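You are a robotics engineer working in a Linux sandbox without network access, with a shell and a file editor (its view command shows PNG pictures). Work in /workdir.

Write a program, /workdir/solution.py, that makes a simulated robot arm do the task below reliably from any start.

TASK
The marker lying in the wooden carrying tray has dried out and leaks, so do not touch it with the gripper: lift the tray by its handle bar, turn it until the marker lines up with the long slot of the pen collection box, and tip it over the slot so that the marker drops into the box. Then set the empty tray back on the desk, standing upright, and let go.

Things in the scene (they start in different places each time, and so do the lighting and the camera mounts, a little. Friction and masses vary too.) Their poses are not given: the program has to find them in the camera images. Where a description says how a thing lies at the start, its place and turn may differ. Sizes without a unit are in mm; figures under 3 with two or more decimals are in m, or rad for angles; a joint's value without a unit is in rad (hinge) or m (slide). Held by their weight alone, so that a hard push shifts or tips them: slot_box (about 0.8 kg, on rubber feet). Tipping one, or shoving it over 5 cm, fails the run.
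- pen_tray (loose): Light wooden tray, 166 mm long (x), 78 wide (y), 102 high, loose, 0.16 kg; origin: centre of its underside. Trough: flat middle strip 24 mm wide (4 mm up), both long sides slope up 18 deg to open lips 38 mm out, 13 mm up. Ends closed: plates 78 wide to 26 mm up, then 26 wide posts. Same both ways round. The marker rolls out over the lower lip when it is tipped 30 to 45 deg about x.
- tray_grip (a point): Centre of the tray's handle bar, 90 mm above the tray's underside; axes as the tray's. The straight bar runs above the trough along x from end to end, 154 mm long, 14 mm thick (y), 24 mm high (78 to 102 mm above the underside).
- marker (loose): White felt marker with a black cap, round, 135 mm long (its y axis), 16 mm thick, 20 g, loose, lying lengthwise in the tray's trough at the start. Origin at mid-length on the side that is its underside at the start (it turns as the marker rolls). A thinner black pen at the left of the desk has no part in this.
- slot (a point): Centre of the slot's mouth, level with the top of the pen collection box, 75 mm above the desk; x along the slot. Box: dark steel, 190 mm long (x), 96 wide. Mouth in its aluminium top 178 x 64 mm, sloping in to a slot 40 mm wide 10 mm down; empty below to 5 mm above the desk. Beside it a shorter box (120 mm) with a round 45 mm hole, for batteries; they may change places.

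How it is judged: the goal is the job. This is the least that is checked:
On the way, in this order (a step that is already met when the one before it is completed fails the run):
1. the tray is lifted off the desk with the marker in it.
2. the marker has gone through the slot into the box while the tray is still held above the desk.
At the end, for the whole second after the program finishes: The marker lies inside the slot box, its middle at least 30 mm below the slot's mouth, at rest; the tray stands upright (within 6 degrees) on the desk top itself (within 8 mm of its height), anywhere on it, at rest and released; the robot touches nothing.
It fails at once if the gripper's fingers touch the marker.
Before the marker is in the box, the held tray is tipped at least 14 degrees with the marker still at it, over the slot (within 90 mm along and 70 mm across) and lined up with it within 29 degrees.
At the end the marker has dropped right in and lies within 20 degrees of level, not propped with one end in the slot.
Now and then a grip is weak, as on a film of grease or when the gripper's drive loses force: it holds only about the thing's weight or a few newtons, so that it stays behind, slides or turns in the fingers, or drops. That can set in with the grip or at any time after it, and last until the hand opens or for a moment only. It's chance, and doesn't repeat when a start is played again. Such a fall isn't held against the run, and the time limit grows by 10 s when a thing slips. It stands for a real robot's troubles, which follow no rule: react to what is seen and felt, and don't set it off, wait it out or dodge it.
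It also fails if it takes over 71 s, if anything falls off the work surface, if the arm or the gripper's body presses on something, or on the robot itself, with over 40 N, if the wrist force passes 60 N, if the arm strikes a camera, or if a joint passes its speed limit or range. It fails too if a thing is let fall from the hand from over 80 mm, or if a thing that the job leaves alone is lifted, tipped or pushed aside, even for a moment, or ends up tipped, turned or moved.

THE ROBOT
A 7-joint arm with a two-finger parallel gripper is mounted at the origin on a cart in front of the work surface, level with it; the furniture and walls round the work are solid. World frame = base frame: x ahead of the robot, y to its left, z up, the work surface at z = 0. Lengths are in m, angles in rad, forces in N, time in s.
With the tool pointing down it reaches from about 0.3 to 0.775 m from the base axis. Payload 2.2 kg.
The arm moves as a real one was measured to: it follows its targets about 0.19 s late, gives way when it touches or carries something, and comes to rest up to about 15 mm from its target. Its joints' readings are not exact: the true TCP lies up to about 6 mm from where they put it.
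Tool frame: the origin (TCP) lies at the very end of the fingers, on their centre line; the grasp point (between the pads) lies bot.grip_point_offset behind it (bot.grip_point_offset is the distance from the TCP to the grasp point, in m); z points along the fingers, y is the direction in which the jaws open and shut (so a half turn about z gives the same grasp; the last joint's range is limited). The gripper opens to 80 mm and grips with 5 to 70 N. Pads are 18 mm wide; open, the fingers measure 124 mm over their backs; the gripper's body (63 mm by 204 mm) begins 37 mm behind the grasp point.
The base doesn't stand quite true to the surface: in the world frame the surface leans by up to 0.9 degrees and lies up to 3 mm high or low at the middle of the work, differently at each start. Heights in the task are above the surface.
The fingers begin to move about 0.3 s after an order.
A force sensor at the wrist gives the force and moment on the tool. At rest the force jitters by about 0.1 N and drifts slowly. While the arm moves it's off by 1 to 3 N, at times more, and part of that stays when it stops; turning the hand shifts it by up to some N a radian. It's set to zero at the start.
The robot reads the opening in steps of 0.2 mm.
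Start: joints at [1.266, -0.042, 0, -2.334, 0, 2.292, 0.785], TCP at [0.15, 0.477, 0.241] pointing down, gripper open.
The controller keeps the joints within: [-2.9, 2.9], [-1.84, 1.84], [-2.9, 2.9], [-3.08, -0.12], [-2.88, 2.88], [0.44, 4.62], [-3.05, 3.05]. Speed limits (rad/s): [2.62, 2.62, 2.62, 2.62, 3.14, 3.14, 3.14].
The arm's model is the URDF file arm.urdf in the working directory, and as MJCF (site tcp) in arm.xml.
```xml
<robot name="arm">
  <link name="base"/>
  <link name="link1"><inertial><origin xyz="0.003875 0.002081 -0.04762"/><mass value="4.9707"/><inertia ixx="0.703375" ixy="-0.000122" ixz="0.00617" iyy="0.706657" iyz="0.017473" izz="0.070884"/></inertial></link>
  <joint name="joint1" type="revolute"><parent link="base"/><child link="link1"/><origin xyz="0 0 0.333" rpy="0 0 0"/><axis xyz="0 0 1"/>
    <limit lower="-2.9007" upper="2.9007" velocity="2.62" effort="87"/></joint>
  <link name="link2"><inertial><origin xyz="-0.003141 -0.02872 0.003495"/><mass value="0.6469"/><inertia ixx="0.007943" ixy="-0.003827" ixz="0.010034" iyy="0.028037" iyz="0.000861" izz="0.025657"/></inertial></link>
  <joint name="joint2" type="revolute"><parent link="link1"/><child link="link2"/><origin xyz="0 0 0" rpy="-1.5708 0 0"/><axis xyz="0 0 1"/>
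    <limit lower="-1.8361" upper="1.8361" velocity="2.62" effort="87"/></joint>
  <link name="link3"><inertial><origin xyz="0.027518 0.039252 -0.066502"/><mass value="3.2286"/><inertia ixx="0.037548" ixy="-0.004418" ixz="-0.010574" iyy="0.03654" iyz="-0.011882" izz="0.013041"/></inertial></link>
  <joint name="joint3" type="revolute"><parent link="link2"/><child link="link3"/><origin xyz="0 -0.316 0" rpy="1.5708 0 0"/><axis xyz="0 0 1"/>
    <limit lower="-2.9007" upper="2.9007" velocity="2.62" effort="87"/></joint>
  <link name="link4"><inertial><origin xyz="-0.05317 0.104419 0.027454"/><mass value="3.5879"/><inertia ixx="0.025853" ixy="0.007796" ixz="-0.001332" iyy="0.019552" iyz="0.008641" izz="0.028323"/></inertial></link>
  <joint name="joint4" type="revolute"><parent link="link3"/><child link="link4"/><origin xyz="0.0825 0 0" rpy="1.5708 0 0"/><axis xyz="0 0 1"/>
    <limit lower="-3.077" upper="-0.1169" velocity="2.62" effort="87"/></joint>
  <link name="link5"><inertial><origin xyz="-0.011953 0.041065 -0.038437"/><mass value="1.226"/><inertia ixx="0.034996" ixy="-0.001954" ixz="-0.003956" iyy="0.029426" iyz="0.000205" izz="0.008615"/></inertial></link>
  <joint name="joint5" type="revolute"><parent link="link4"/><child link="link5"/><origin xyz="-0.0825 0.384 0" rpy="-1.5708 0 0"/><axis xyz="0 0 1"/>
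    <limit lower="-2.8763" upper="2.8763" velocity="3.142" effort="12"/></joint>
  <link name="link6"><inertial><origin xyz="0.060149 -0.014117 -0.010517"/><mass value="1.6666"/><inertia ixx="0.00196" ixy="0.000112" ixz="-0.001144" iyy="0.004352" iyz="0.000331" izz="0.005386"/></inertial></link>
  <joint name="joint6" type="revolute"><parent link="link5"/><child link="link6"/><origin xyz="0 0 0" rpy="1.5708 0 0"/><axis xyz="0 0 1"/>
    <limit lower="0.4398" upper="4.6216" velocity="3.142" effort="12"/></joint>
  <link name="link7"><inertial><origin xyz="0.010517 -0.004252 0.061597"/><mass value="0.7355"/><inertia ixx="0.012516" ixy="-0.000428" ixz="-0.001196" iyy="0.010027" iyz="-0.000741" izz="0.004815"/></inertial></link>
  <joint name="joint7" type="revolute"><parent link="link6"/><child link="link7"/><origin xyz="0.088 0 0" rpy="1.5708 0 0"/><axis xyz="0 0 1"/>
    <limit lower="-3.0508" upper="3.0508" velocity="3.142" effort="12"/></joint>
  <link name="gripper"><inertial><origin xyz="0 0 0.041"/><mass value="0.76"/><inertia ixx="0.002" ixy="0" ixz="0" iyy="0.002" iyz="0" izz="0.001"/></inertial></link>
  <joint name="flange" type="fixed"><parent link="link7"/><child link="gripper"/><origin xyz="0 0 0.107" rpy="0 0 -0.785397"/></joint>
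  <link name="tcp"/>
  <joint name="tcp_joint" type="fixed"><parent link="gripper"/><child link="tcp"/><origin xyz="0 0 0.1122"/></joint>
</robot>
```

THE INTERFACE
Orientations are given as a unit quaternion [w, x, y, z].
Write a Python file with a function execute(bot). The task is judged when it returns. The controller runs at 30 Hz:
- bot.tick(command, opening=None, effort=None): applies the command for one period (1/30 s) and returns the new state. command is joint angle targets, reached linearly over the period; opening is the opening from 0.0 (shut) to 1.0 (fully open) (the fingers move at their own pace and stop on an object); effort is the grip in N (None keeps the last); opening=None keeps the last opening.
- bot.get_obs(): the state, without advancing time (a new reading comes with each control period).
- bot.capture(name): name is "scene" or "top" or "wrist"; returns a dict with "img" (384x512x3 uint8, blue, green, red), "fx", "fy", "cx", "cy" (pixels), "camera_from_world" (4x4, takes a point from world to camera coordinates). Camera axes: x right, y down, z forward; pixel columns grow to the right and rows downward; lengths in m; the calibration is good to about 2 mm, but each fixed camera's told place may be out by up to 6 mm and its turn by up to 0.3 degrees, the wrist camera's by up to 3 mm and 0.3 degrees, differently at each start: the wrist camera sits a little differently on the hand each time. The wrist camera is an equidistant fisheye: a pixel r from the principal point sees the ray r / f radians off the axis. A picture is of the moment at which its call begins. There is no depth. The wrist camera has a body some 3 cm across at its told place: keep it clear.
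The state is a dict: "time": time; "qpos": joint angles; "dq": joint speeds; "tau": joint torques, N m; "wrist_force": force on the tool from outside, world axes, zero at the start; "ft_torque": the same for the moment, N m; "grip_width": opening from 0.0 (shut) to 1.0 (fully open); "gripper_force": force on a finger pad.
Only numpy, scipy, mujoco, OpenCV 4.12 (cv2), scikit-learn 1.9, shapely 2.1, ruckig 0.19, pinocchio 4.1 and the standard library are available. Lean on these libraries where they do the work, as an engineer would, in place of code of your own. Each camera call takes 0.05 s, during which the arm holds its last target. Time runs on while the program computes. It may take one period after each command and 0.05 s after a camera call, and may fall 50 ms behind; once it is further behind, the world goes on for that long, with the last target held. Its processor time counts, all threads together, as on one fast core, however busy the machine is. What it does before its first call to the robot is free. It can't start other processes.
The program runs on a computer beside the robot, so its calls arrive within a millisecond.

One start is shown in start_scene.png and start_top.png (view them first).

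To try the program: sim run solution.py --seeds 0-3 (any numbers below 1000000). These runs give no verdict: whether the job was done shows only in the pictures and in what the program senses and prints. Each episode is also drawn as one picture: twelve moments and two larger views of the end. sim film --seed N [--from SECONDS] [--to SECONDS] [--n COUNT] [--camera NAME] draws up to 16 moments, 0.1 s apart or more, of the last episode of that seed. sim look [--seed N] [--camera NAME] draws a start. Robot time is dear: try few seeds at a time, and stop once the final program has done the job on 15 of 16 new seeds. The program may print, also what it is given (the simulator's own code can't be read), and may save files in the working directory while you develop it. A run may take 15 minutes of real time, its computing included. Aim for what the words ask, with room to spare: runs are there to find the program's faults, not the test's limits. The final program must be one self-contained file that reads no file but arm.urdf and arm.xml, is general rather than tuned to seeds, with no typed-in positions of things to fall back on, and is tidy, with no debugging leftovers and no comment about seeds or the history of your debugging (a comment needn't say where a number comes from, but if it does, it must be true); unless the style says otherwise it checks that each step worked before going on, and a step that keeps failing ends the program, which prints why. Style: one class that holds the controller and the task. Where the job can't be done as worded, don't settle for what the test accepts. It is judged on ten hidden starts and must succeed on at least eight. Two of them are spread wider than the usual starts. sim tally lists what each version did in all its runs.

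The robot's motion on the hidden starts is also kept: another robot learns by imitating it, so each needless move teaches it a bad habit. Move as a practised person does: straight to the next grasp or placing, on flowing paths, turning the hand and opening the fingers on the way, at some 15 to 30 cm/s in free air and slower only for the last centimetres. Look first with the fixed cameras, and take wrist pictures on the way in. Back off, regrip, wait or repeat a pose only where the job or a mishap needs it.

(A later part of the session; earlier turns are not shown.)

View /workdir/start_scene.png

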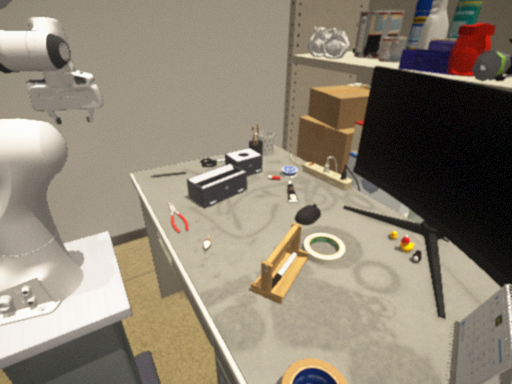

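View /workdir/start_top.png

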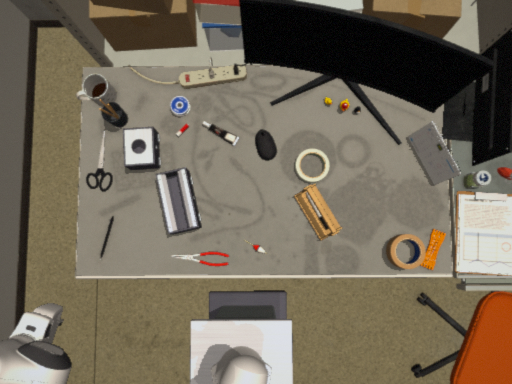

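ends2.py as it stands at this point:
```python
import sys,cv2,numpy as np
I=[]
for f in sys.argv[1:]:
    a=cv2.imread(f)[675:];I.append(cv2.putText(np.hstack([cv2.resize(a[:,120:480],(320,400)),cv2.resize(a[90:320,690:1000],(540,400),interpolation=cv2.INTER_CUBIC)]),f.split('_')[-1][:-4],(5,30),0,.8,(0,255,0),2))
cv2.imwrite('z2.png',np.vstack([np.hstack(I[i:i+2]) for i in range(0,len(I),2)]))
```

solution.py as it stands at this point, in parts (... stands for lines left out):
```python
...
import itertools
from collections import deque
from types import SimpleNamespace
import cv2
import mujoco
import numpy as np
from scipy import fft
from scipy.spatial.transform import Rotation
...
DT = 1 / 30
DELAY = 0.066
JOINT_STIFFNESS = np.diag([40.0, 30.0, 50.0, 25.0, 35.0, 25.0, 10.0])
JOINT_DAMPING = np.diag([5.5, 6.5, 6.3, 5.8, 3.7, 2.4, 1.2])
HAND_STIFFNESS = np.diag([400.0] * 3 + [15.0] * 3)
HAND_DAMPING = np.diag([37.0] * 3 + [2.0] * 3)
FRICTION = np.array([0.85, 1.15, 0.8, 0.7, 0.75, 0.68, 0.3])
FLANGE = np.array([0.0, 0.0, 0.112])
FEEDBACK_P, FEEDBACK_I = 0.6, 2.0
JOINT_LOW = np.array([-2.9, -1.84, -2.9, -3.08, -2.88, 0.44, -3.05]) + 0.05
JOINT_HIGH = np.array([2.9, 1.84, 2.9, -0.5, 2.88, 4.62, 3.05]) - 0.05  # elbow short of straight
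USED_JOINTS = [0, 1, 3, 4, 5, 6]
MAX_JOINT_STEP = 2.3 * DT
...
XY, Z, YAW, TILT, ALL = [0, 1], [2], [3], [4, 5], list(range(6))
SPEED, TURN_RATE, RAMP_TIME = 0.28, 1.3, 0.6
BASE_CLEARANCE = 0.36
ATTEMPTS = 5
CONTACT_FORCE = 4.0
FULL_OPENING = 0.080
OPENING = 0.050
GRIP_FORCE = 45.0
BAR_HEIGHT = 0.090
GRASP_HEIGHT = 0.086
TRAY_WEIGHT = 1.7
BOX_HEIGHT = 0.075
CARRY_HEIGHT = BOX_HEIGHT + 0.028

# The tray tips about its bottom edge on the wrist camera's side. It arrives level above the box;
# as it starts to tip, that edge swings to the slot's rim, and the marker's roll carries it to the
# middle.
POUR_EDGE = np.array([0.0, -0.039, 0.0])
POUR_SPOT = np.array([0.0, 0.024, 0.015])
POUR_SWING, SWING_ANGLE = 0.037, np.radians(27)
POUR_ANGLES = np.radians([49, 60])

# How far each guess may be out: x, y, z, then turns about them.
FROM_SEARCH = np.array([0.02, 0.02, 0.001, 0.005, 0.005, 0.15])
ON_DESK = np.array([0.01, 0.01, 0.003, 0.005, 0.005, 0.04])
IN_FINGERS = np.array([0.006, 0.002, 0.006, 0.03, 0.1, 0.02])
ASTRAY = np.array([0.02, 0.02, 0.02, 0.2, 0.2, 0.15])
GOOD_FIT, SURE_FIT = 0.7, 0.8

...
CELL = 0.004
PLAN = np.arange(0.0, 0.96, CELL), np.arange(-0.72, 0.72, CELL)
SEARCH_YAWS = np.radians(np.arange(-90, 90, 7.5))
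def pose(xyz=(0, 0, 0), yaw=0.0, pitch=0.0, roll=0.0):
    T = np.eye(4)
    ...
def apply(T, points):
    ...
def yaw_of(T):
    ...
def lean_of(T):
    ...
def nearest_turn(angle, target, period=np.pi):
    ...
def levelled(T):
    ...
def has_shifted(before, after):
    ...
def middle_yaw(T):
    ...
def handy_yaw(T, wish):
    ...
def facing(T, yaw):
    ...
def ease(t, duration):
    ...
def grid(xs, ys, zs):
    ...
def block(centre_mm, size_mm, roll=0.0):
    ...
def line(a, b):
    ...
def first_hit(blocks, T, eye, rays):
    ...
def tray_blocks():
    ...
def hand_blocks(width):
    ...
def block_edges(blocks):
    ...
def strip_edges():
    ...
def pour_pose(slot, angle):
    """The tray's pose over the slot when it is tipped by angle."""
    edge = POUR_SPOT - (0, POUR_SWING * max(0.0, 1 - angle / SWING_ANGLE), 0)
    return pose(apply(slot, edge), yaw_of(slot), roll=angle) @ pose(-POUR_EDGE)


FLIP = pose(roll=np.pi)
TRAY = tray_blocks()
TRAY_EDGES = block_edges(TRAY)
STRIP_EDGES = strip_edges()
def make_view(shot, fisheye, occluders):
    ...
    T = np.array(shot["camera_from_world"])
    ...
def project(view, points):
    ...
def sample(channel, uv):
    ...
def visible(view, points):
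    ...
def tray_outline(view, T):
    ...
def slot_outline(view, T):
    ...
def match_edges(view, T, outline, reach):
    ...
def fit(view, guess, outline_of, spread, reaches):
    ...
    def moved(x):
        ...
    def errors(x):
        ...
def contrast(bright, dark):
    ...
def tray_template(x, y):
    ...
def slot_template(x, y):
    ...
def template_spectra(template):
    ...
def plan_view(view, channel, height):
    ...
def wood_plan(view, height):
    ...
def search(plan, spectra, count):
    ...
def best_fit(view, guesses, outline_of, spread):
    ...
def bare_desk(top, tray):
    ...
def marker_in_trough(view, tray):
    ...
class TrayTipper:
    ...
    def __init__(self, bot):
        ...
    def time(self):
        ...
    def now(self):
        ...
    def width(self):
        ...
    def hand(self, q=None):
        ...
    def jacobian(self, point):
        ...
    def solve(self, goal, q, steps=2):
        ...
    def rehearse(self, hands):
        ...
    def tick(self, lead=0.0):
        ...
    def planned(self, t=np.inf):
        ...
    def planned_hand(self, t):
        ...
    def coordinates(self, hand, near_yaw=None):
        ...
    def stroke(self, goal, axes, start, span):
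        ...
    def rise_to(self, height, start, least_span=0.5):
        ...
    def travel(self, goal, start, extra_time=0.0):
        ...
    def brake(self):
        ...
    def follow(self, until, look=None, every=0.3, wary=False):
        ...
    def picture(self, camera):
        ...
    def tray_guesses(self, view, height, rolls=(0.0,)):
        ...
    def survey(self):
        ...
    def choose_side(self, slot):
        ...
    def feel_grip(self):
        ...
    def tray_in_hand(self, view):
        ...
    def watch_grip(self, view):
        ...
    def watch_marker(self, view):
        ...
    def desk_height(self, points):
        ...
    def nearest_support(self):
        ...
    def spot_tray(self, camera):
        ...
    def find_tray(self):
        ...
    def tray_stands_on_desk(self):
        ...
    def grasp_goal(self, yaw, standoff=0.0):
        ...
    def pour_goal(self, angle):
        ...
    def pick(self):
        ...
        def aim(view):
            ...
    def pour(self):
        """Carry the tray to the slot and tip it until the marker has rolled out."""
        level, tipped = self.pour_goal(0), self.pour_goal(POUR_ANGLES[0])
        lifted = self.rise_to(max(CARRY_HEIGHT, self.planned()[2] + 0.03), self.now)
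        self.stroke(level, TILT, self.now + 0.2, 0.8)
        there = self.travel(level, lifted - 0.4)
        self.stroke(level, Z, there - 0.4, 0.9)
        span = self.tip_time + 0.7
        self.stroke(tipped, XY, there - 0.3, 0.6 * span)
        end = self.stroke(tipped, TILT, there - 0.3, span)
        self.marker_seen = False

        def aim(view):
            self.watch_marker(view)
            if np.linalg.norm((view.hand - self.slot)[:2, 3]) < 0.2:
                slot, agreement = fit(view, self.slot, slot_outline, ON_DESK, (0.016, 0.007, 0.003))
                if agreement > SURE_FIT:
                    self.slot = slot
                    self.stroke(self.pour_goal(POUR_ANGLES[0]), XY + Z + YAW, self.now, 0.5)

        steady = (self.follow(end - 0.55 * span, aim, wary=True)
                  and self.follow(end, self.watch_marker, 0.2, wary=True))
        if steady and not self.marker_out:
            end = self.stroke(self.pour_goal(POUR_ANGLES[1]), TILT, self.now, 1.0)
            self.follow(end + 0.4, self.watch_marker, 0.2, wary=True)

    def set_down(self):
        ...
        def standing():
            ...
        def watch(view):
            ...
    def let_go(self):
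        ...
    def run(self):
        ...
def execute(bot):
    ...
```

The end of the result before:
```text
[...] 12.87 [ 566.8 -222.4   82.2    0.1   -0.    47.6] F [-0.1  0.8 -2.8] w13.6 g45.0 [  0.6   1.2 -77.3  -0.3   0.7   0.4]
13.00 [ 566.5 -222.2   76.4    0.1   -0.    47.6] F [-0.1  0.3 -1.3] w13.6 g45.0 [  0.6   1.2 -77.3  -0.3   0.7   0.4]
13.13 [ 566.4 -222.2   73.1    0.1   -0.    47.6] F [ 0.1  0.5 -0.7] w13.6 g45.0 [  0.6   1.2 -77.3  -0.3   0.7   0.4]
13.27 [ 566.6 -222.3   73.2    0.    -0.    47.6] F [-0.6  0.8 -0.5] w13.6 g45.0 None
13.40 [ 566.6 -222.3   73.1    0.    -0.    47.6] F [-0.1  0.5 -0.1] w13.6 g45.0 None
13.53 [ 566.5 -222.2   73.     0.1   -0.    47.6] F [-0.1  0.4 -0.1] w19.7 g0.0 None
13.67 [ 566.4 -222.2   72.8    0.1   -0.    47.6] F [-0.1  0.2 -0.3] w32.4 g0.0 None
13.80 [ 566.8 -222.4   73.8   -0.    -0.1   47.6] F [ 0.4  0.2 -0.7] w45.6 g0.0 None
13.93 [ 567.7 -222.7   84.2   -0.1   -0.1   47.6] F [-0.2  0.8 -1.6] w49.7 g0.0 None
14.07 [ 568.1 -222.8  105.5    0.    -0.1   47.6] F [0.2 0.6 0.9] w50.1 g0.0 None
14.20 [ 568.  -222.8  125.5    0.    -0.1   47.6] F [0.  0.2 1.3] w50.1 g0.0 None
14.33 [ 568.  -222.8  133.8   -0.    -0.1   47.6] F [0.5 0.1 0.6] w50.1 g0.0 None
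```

```bash
cd /workdir; python3 - <<'E'
import pickle,numpy as np
np.set_printoptions(precision=2,suppress=True)
log,shots,notes=pickle.load(open('data/r_a15ba5.pkl','rb'))
F=np.array([l[2]['wrist_force'] for l in log]);n=np.linalg.norm(F,axis=1)
for i in sorted(np.argsort(-n)[:6]):print(log[i][2]['time'],F[i],log[i][2]['grip_width']*80,log[i][2]['gripper_force'])
for l in log:
    o=l[2]
    if 4.1<o['time']<4.5:print(o['time'],o['wrist_force'],o['ft_torque'],round(o['grip_width']*80,1),round(o['gripper_force'],1))
E
```

```text
5.65 [ 0.13 -0.74 -4.03] 13.583105590062111 44.993873834609985
5.6833 [-1.37  0.07 -3.82] 13.583105590062111 44.99382734298706
11.1667 [ 0.73  0.04 -3.89] 13.583105590062111 44.997573494911194
11.2333 [ 0.85 -0.14 -3.94] 13.583105590062111 44.997448325157166
11.2667 [ 0.36 -0.6  -3.78] 13.583105590062111 44.99791145324707
11.6833 [-12.65   5.85  32.09] 13.583105590062111 44.9636435508728
4.1167 [ 0.18 -0.13 -0.01] [ 0.01 -0.01 -0.01] 21.3 0.0
4.15 [ 0.02 -0.26  0.06] [ 0.01 -0.01 -0.  ] 17.8 0.0
4.1833 [ 0.56 -1.23  0.47] [-0.21 -0.13  0.  ] 14.6 0.4
4.2167 [ 0.15  0.37 -1.51] [ 0.05 -0.05  0.01] 13.6 45.0
4.25 [ 0.02 -0.41 -1.57] [-0.03 -0.02  0.01] 13.6 45.0
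4.3333 [-0.28 -0.35 -1.64] [-0.03  0.01 -0.01] 13.6 45.0
4.4167 [-0.33 -0.33 -1.94] [-0.    0.01 -0.01] 13.6 45.0
4.45 [-0.27 -0.13 -1.99] [ 0.   -0.   -0.01] 13.6 45.0
4.4833 [-0.19 -0.19 -2.49] [ 0.01  0.01 -0.  ] 13.6 45.0
```

```bash
cd /workdir; sim run solution.py --seeds 2008-2015 | grep -v -e drawn -e printed:; python3 ends2.py $(for s in $(seq 2008 2015); do ls pics/film_*_$s.png; done)
```

View /workdir/z2.png

```text
seed 2008: ran (15.7 s)
  peaks (forces smoothed over 0.04 s; joint_speed as a share of its limit): {'wrist_N': 3.36, 'joint_speed': 0.48}
    Done after 14.4 s: marker tipped into the slot, tray upright on the desk.
seed 2009: ran (14.08 s)
  peaks (forces smoothed over 0.04 s; joint_speed as a share of its limit): {'wrist_N': 5.47, 'joint_speed': 0.5}
    Done after 12.8 s: marker tipped into the slot, tray upright on the desk.
seed 2010: ran (14.95 s)
  peaks (forces smoothed over 0.04 s; joint_speed as a share of its limit): {'wrist_N': 5.75, 'joint_speed': 0.65}
    Done after 13.7 s: marker tipped into the slot, tray upright on the desk.
seed 2011: ran (16.2 s)
  peaks (forces smoothed over 0.04 s; joint_speed as a share of its limit): {'wrist_N': 2.9, 'joint_speed': 0.49}
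    Done after 14.9 s: marker tipped into the slot, tray upright on the desk.
seed 2012: ran (15.63 s)
  peaks (forces smoothed over 0.04 s; joint_speed as a share of its limit): {'wrist_N': 3.4, 'joint_speed': 0.55}
    Done after 14.3 s: marker tipped into the slot, tray upright on the desk.
seed 2013: ran (14.98 s)
  peaks (forces smoothed over 0.04 s; joint_speed as a share of its limit): {'wrist_N': 4.72, 'joint_speed': 0.49}
    Done after 13.7 s: marker tipped into the slot, tray upright on the desk.
seed 2014: ran (16.02 s)
  peaks (forces smoothed over 0.04 s; joint_speed as a share of its limit): {'wrist_N': 3.48, 'joint_speed': 0.45}
    Done after 14.7 s: marker tipped into the slot, tray upright on the desk.
seed 2015: ran (17.02 s)
  peaks (forces smoothed over 0.04 s; joint_speed as a share of its limit): {'wrist_N': 3.73, 'joint_speed': 0.48}
    Done after 15.7 s: marker tipped into the slot, tray upright on the desk.
8 run
```

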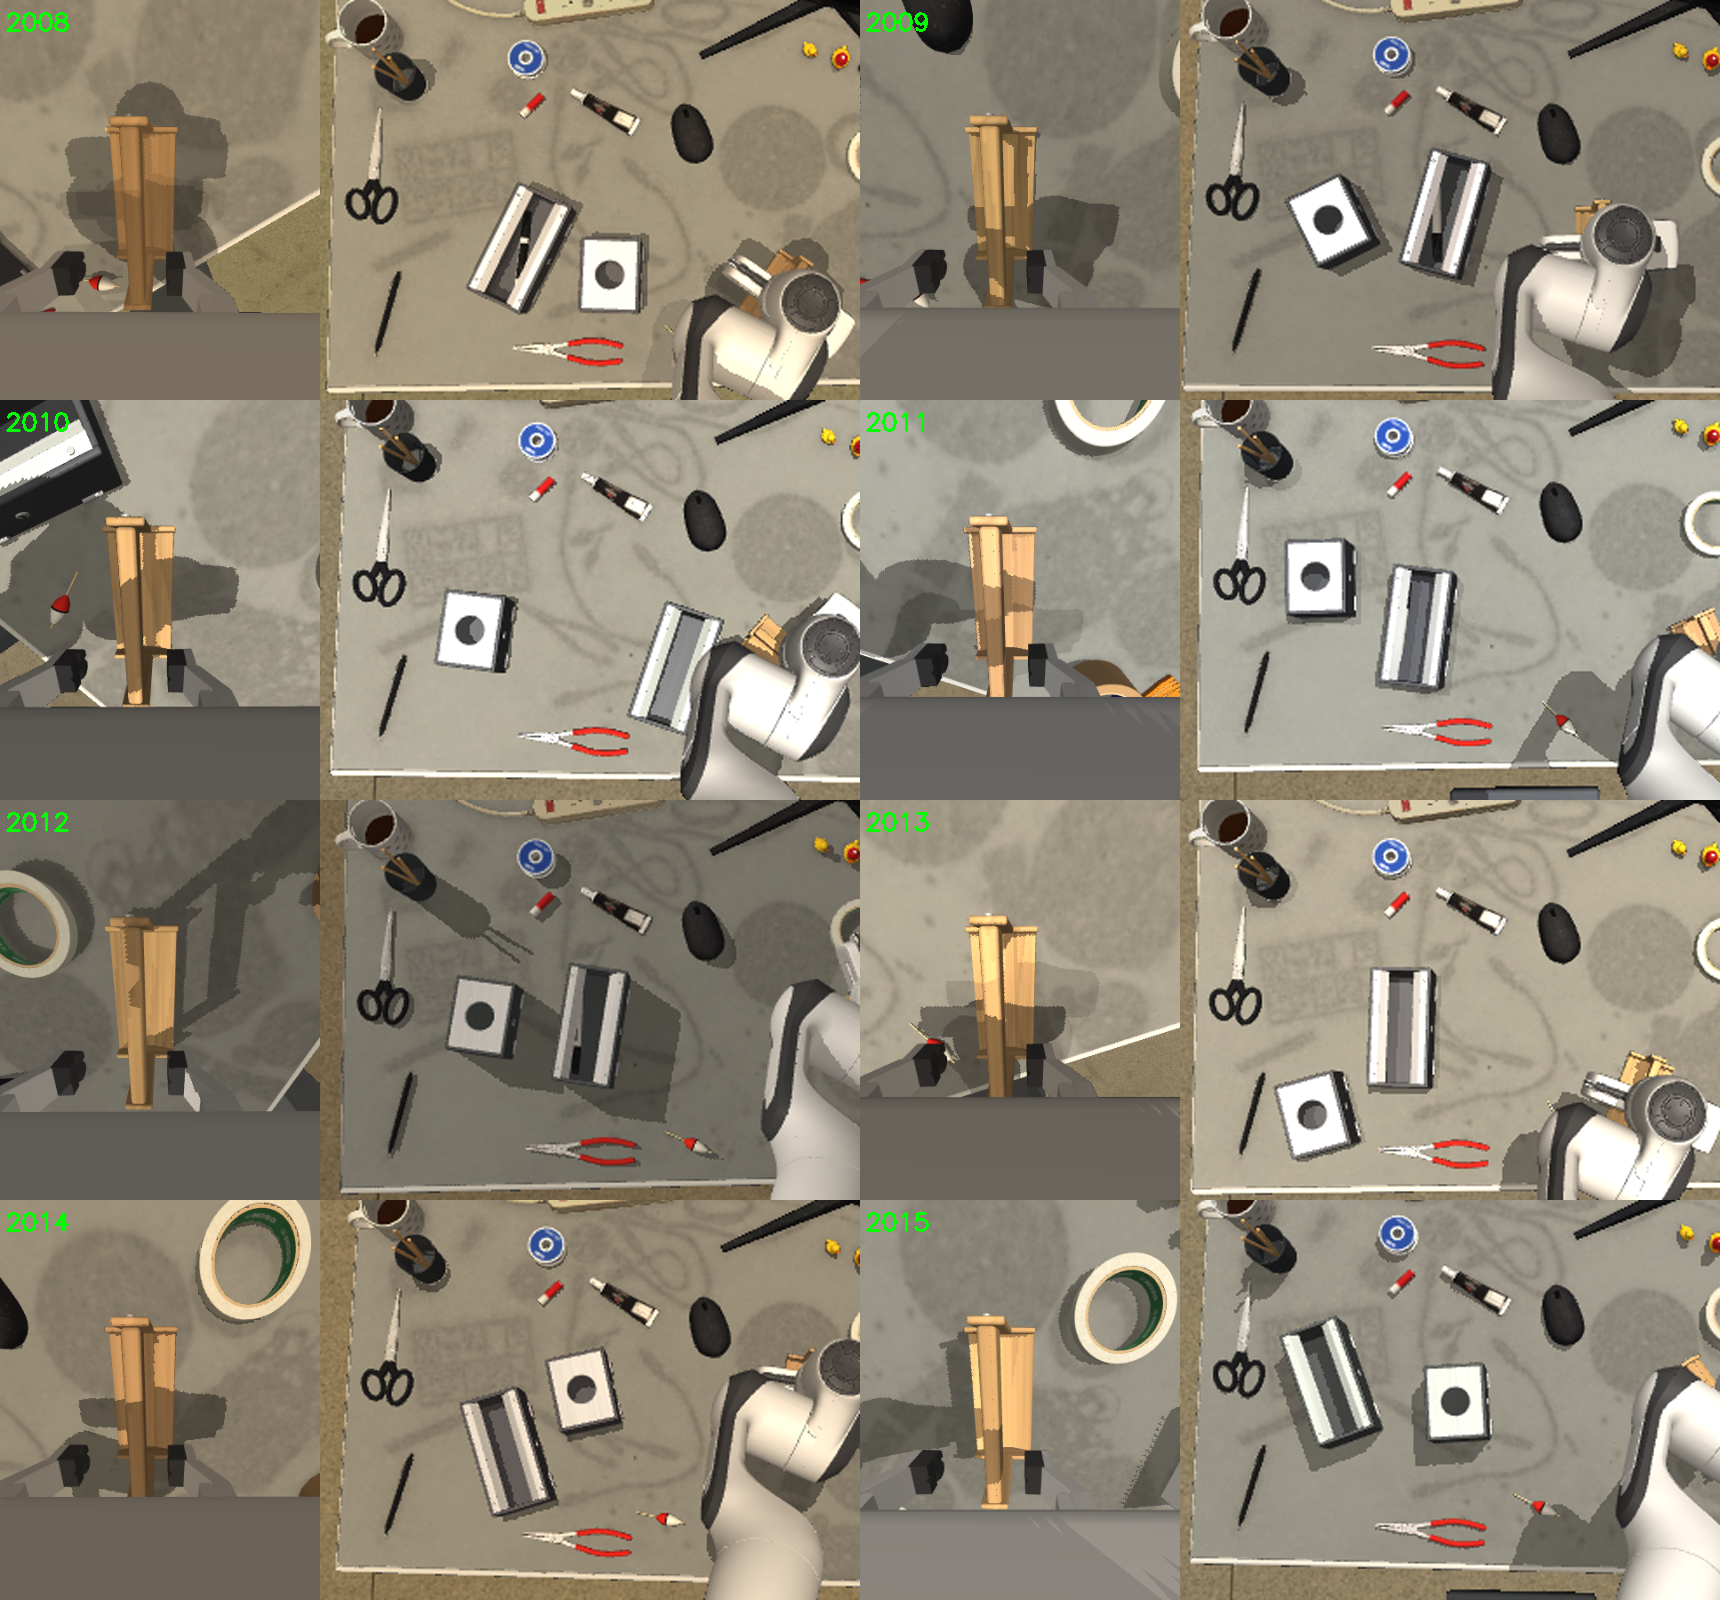

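```bash
cd /workdir; F=""; for a in "2010 7.6 10" "2011 8.1 10.5" "2013 7.4 9.8" "2014 8.0 10.4" "2015 8.4 10.8" "2003 12.3 13.8" "2005 9.0 10.5"; do set -- $a; F="$F $(sim film --seed $1 --from $2 --to $3 --n 16 --camera wrist | awk '{print $2}')"; done; python3 - $F <<'E'
import sys,cv2,numpy as np
R=[]
for f in sys.argv[1:6]+sys.argv[7:]:
    a=cv2.imread(f);T=[a[225*i+35:225*i+185,300*j+120:300*j+240] for i in range(4) for j in range(4)]
    R.append(cv2.putText(np.hstack(T),f.split('_')[-1][:4],(2,14),0,.5,(0,255,0),2))
cv2.imwrite('z.png',np.vstack(R))
E
sim tally solution.py
```

View /workdir/z.png

```text
version 1, grab.py: 12 runs, on seeds 0-11; peak wrist force 0 N, highest fall 0 mm, largest shift of a thing to be left alone 0 mm
version 2, explore.py: 2 runs, on seeds 0-1; peak wrist force 3 N, highest fall 54 mm, largest shift of a thing to be left alone 0 mm
version 3, dev.py: 4 runs, on seeds 2-5; peak wrist force 4 N, highest fall 64 mm, largest shift of a thing to be left alone 0 mm
version 4, dev.py: 8 runs, on seeds 6-13; peak wrist force 5 N, highest fall 82 mm, largest shift of a thing to be left alone 0 mm
version 5, dev.py: 6 runs, on seeds 2-6,8; peak wrist force 7 N, highest fall 66 mm, largest shift of a thing to be left alone 0 mm
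version 6, dev.py: 3 runs, on seeds 2,12-13; peak wrist force 4 N, highest fall 63 mm, largest shift of a thing to be left alone 0 mm
version 7, dev.py: 5 runs, on seeds 11-13,2002-2003; peak wrist force 9 N, highest fall 63 mm, largest shift of a thing to be left alone 0 mm
version 8, solution.py as it stands: 16 runs, on seeds 2000-2015; peak wrist force 9 N, highest fall 76 mm, largest shift of a thing to be left alone 0 mm
```

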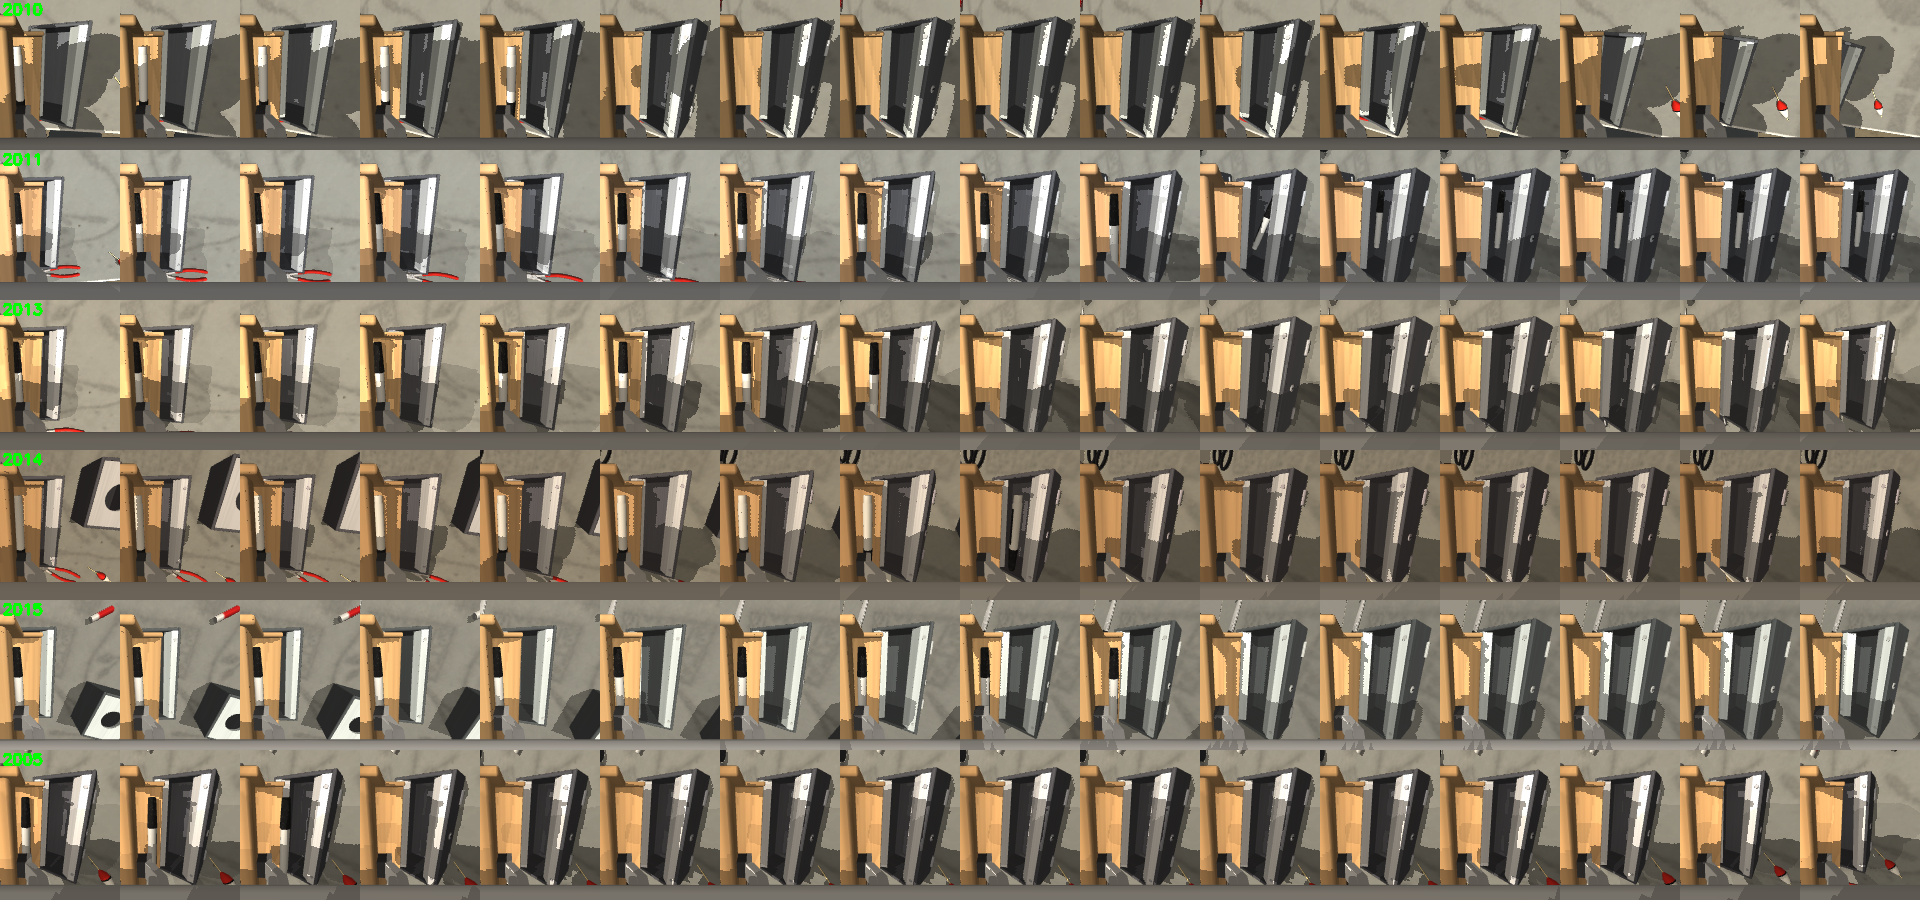

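```bash
cd /workdir; python3 - <<'E'
s=open('solution.py').read()
def rep(a,b):
    global s
    assert s.count(a)==1,(a,s.count(a))
    s=s.replace(a,b)
a=s.index("# The tray tips about");b=s.index("# How far each guess")
s=s[:a]+'''# The tray tips about its bottom edge on the wrist camera's side. It arrives level above the box.
# As it starts to tip, that edge swings to the slot's rim and sinks to the level of the mouth,
# which keeps the marker's drop short; its roll carries it to the middle of the slot.
POUR_EDGE = np.array([0.0, -0.039, 0.0])
ARRIVAL_SPOT = np.array([0.0, -0.013, 0.015])
POUR_SPOT = np.array([0.0, 0.021, -0.001])
SWING_ANGLE = np.radians(30)
POUR_ANGLES = np.radians([49, 56])

'''+s[b:]
rep("edge = POUR_SPOT - (0, POUR_SWING * max(0.0, 1 - angle / SWING_ANGLE), 0)","edge = ARRIVAL_SPOT + (POUR_SPOT - ARRIVAL_SPOT) * min(1.0, angle / SWING_ANGLE)")
rep("self.stroke(tipped, XY, there - 0.3, 0.6 * span)","self.stroke(tipped, XY + Z, there - 0.3, 0.6 * span)")
open('solution.py','w').write(s)
E
cat > f3.py <<'E'
exec(open('f2.py').read().split('rng=')[0])
P=np.vstack([line(np.array([x,-.039,0]),np.array([x,.039,0]))[:,:3] for x in(-.083,.083)]+[[(x,-.039,0) for x in(-.083,.083)]])
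for tr,sl in(((.5,-.2,.3),(.55,.05,0.1)),((.45,-.3,1.3),(.43,.3,-.5)),((.5,-.12,-1.4),(.6,.1,.3))):
    E,Q,V=go(tr,sl);r=go.r;c=[]
    for q in Q:
        Tt=np.linalg.inv(r.slot)@r.hand(q)@r.held;p=apply(Tt,P);m=(np.abs(p[:,0])<.095)&(np.abs(p[:,1])<.048)
        if m.any():c.append(((p[m,2]-np.interp(np.abs(p[m,1]),(.0199,.02,.032),(-.07,-.01,0))).min()*1e3,np.degrees(lean_of(Tt))))
    print('min clearance mm, tilt',np.array(min(c)))
E
OPENBLAS_NUM_THREADS=1 python3 f3.py; sim run solution.py --seeds 3000-3003 | grep -v -e drawn -e printed:; sim tally solution.py | tail -1
```

```text
min clearance mm, tilt [ 5.24 27.98]
min clearance mm, tilt [ 4.83 29.58]
min clearance mm, tilt [ 4.89 28.51]
seed 3000: ran (14.13 s)
  peaks (forces smoothed over 0.04 s; joint_speed as a share of its limit): {'wrist_N': 6.12, 'joint_speed': 0.39}
    Done after 12.8 s: marker tipped into the slot, tray upright on the desk.
seed 3001: ran (16.38 s)
  peaks (forces smoothed over 0.04 s; joint_speed as a share of its limit): {'wrist_N': 3.96, 'joint_speed': 0.5}
    Done after 15.1 s: marker tipped into the slot, tray upright on the desk.
seed 3002: ran (15.45 s)
  peaks (forces smoothed over 0.04 s; joint_speed as a share of its limit): {'wrist_N': 5.75, 'joint_speed': 0.59}
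    Done after 14.2 s: marker tipped into the slot, tray upright on the desk.
seed 3003: ran (15.07 s)
  peaks (forces smoothed over 0.04 s; joint_speed as a share of its limit): {'wrist_N': 4.11, 'joint_speed': 0.49}
    Done after 13.8 s: marker tipped into the slot, tray upright on the desk.
4 run
version 9, solution.py as it stands: 4 runs, on seeds 3000-3003; peak wrist force 6 N, highest fall 50 mm, largest shift of a thing to be left alone 0 mm
```

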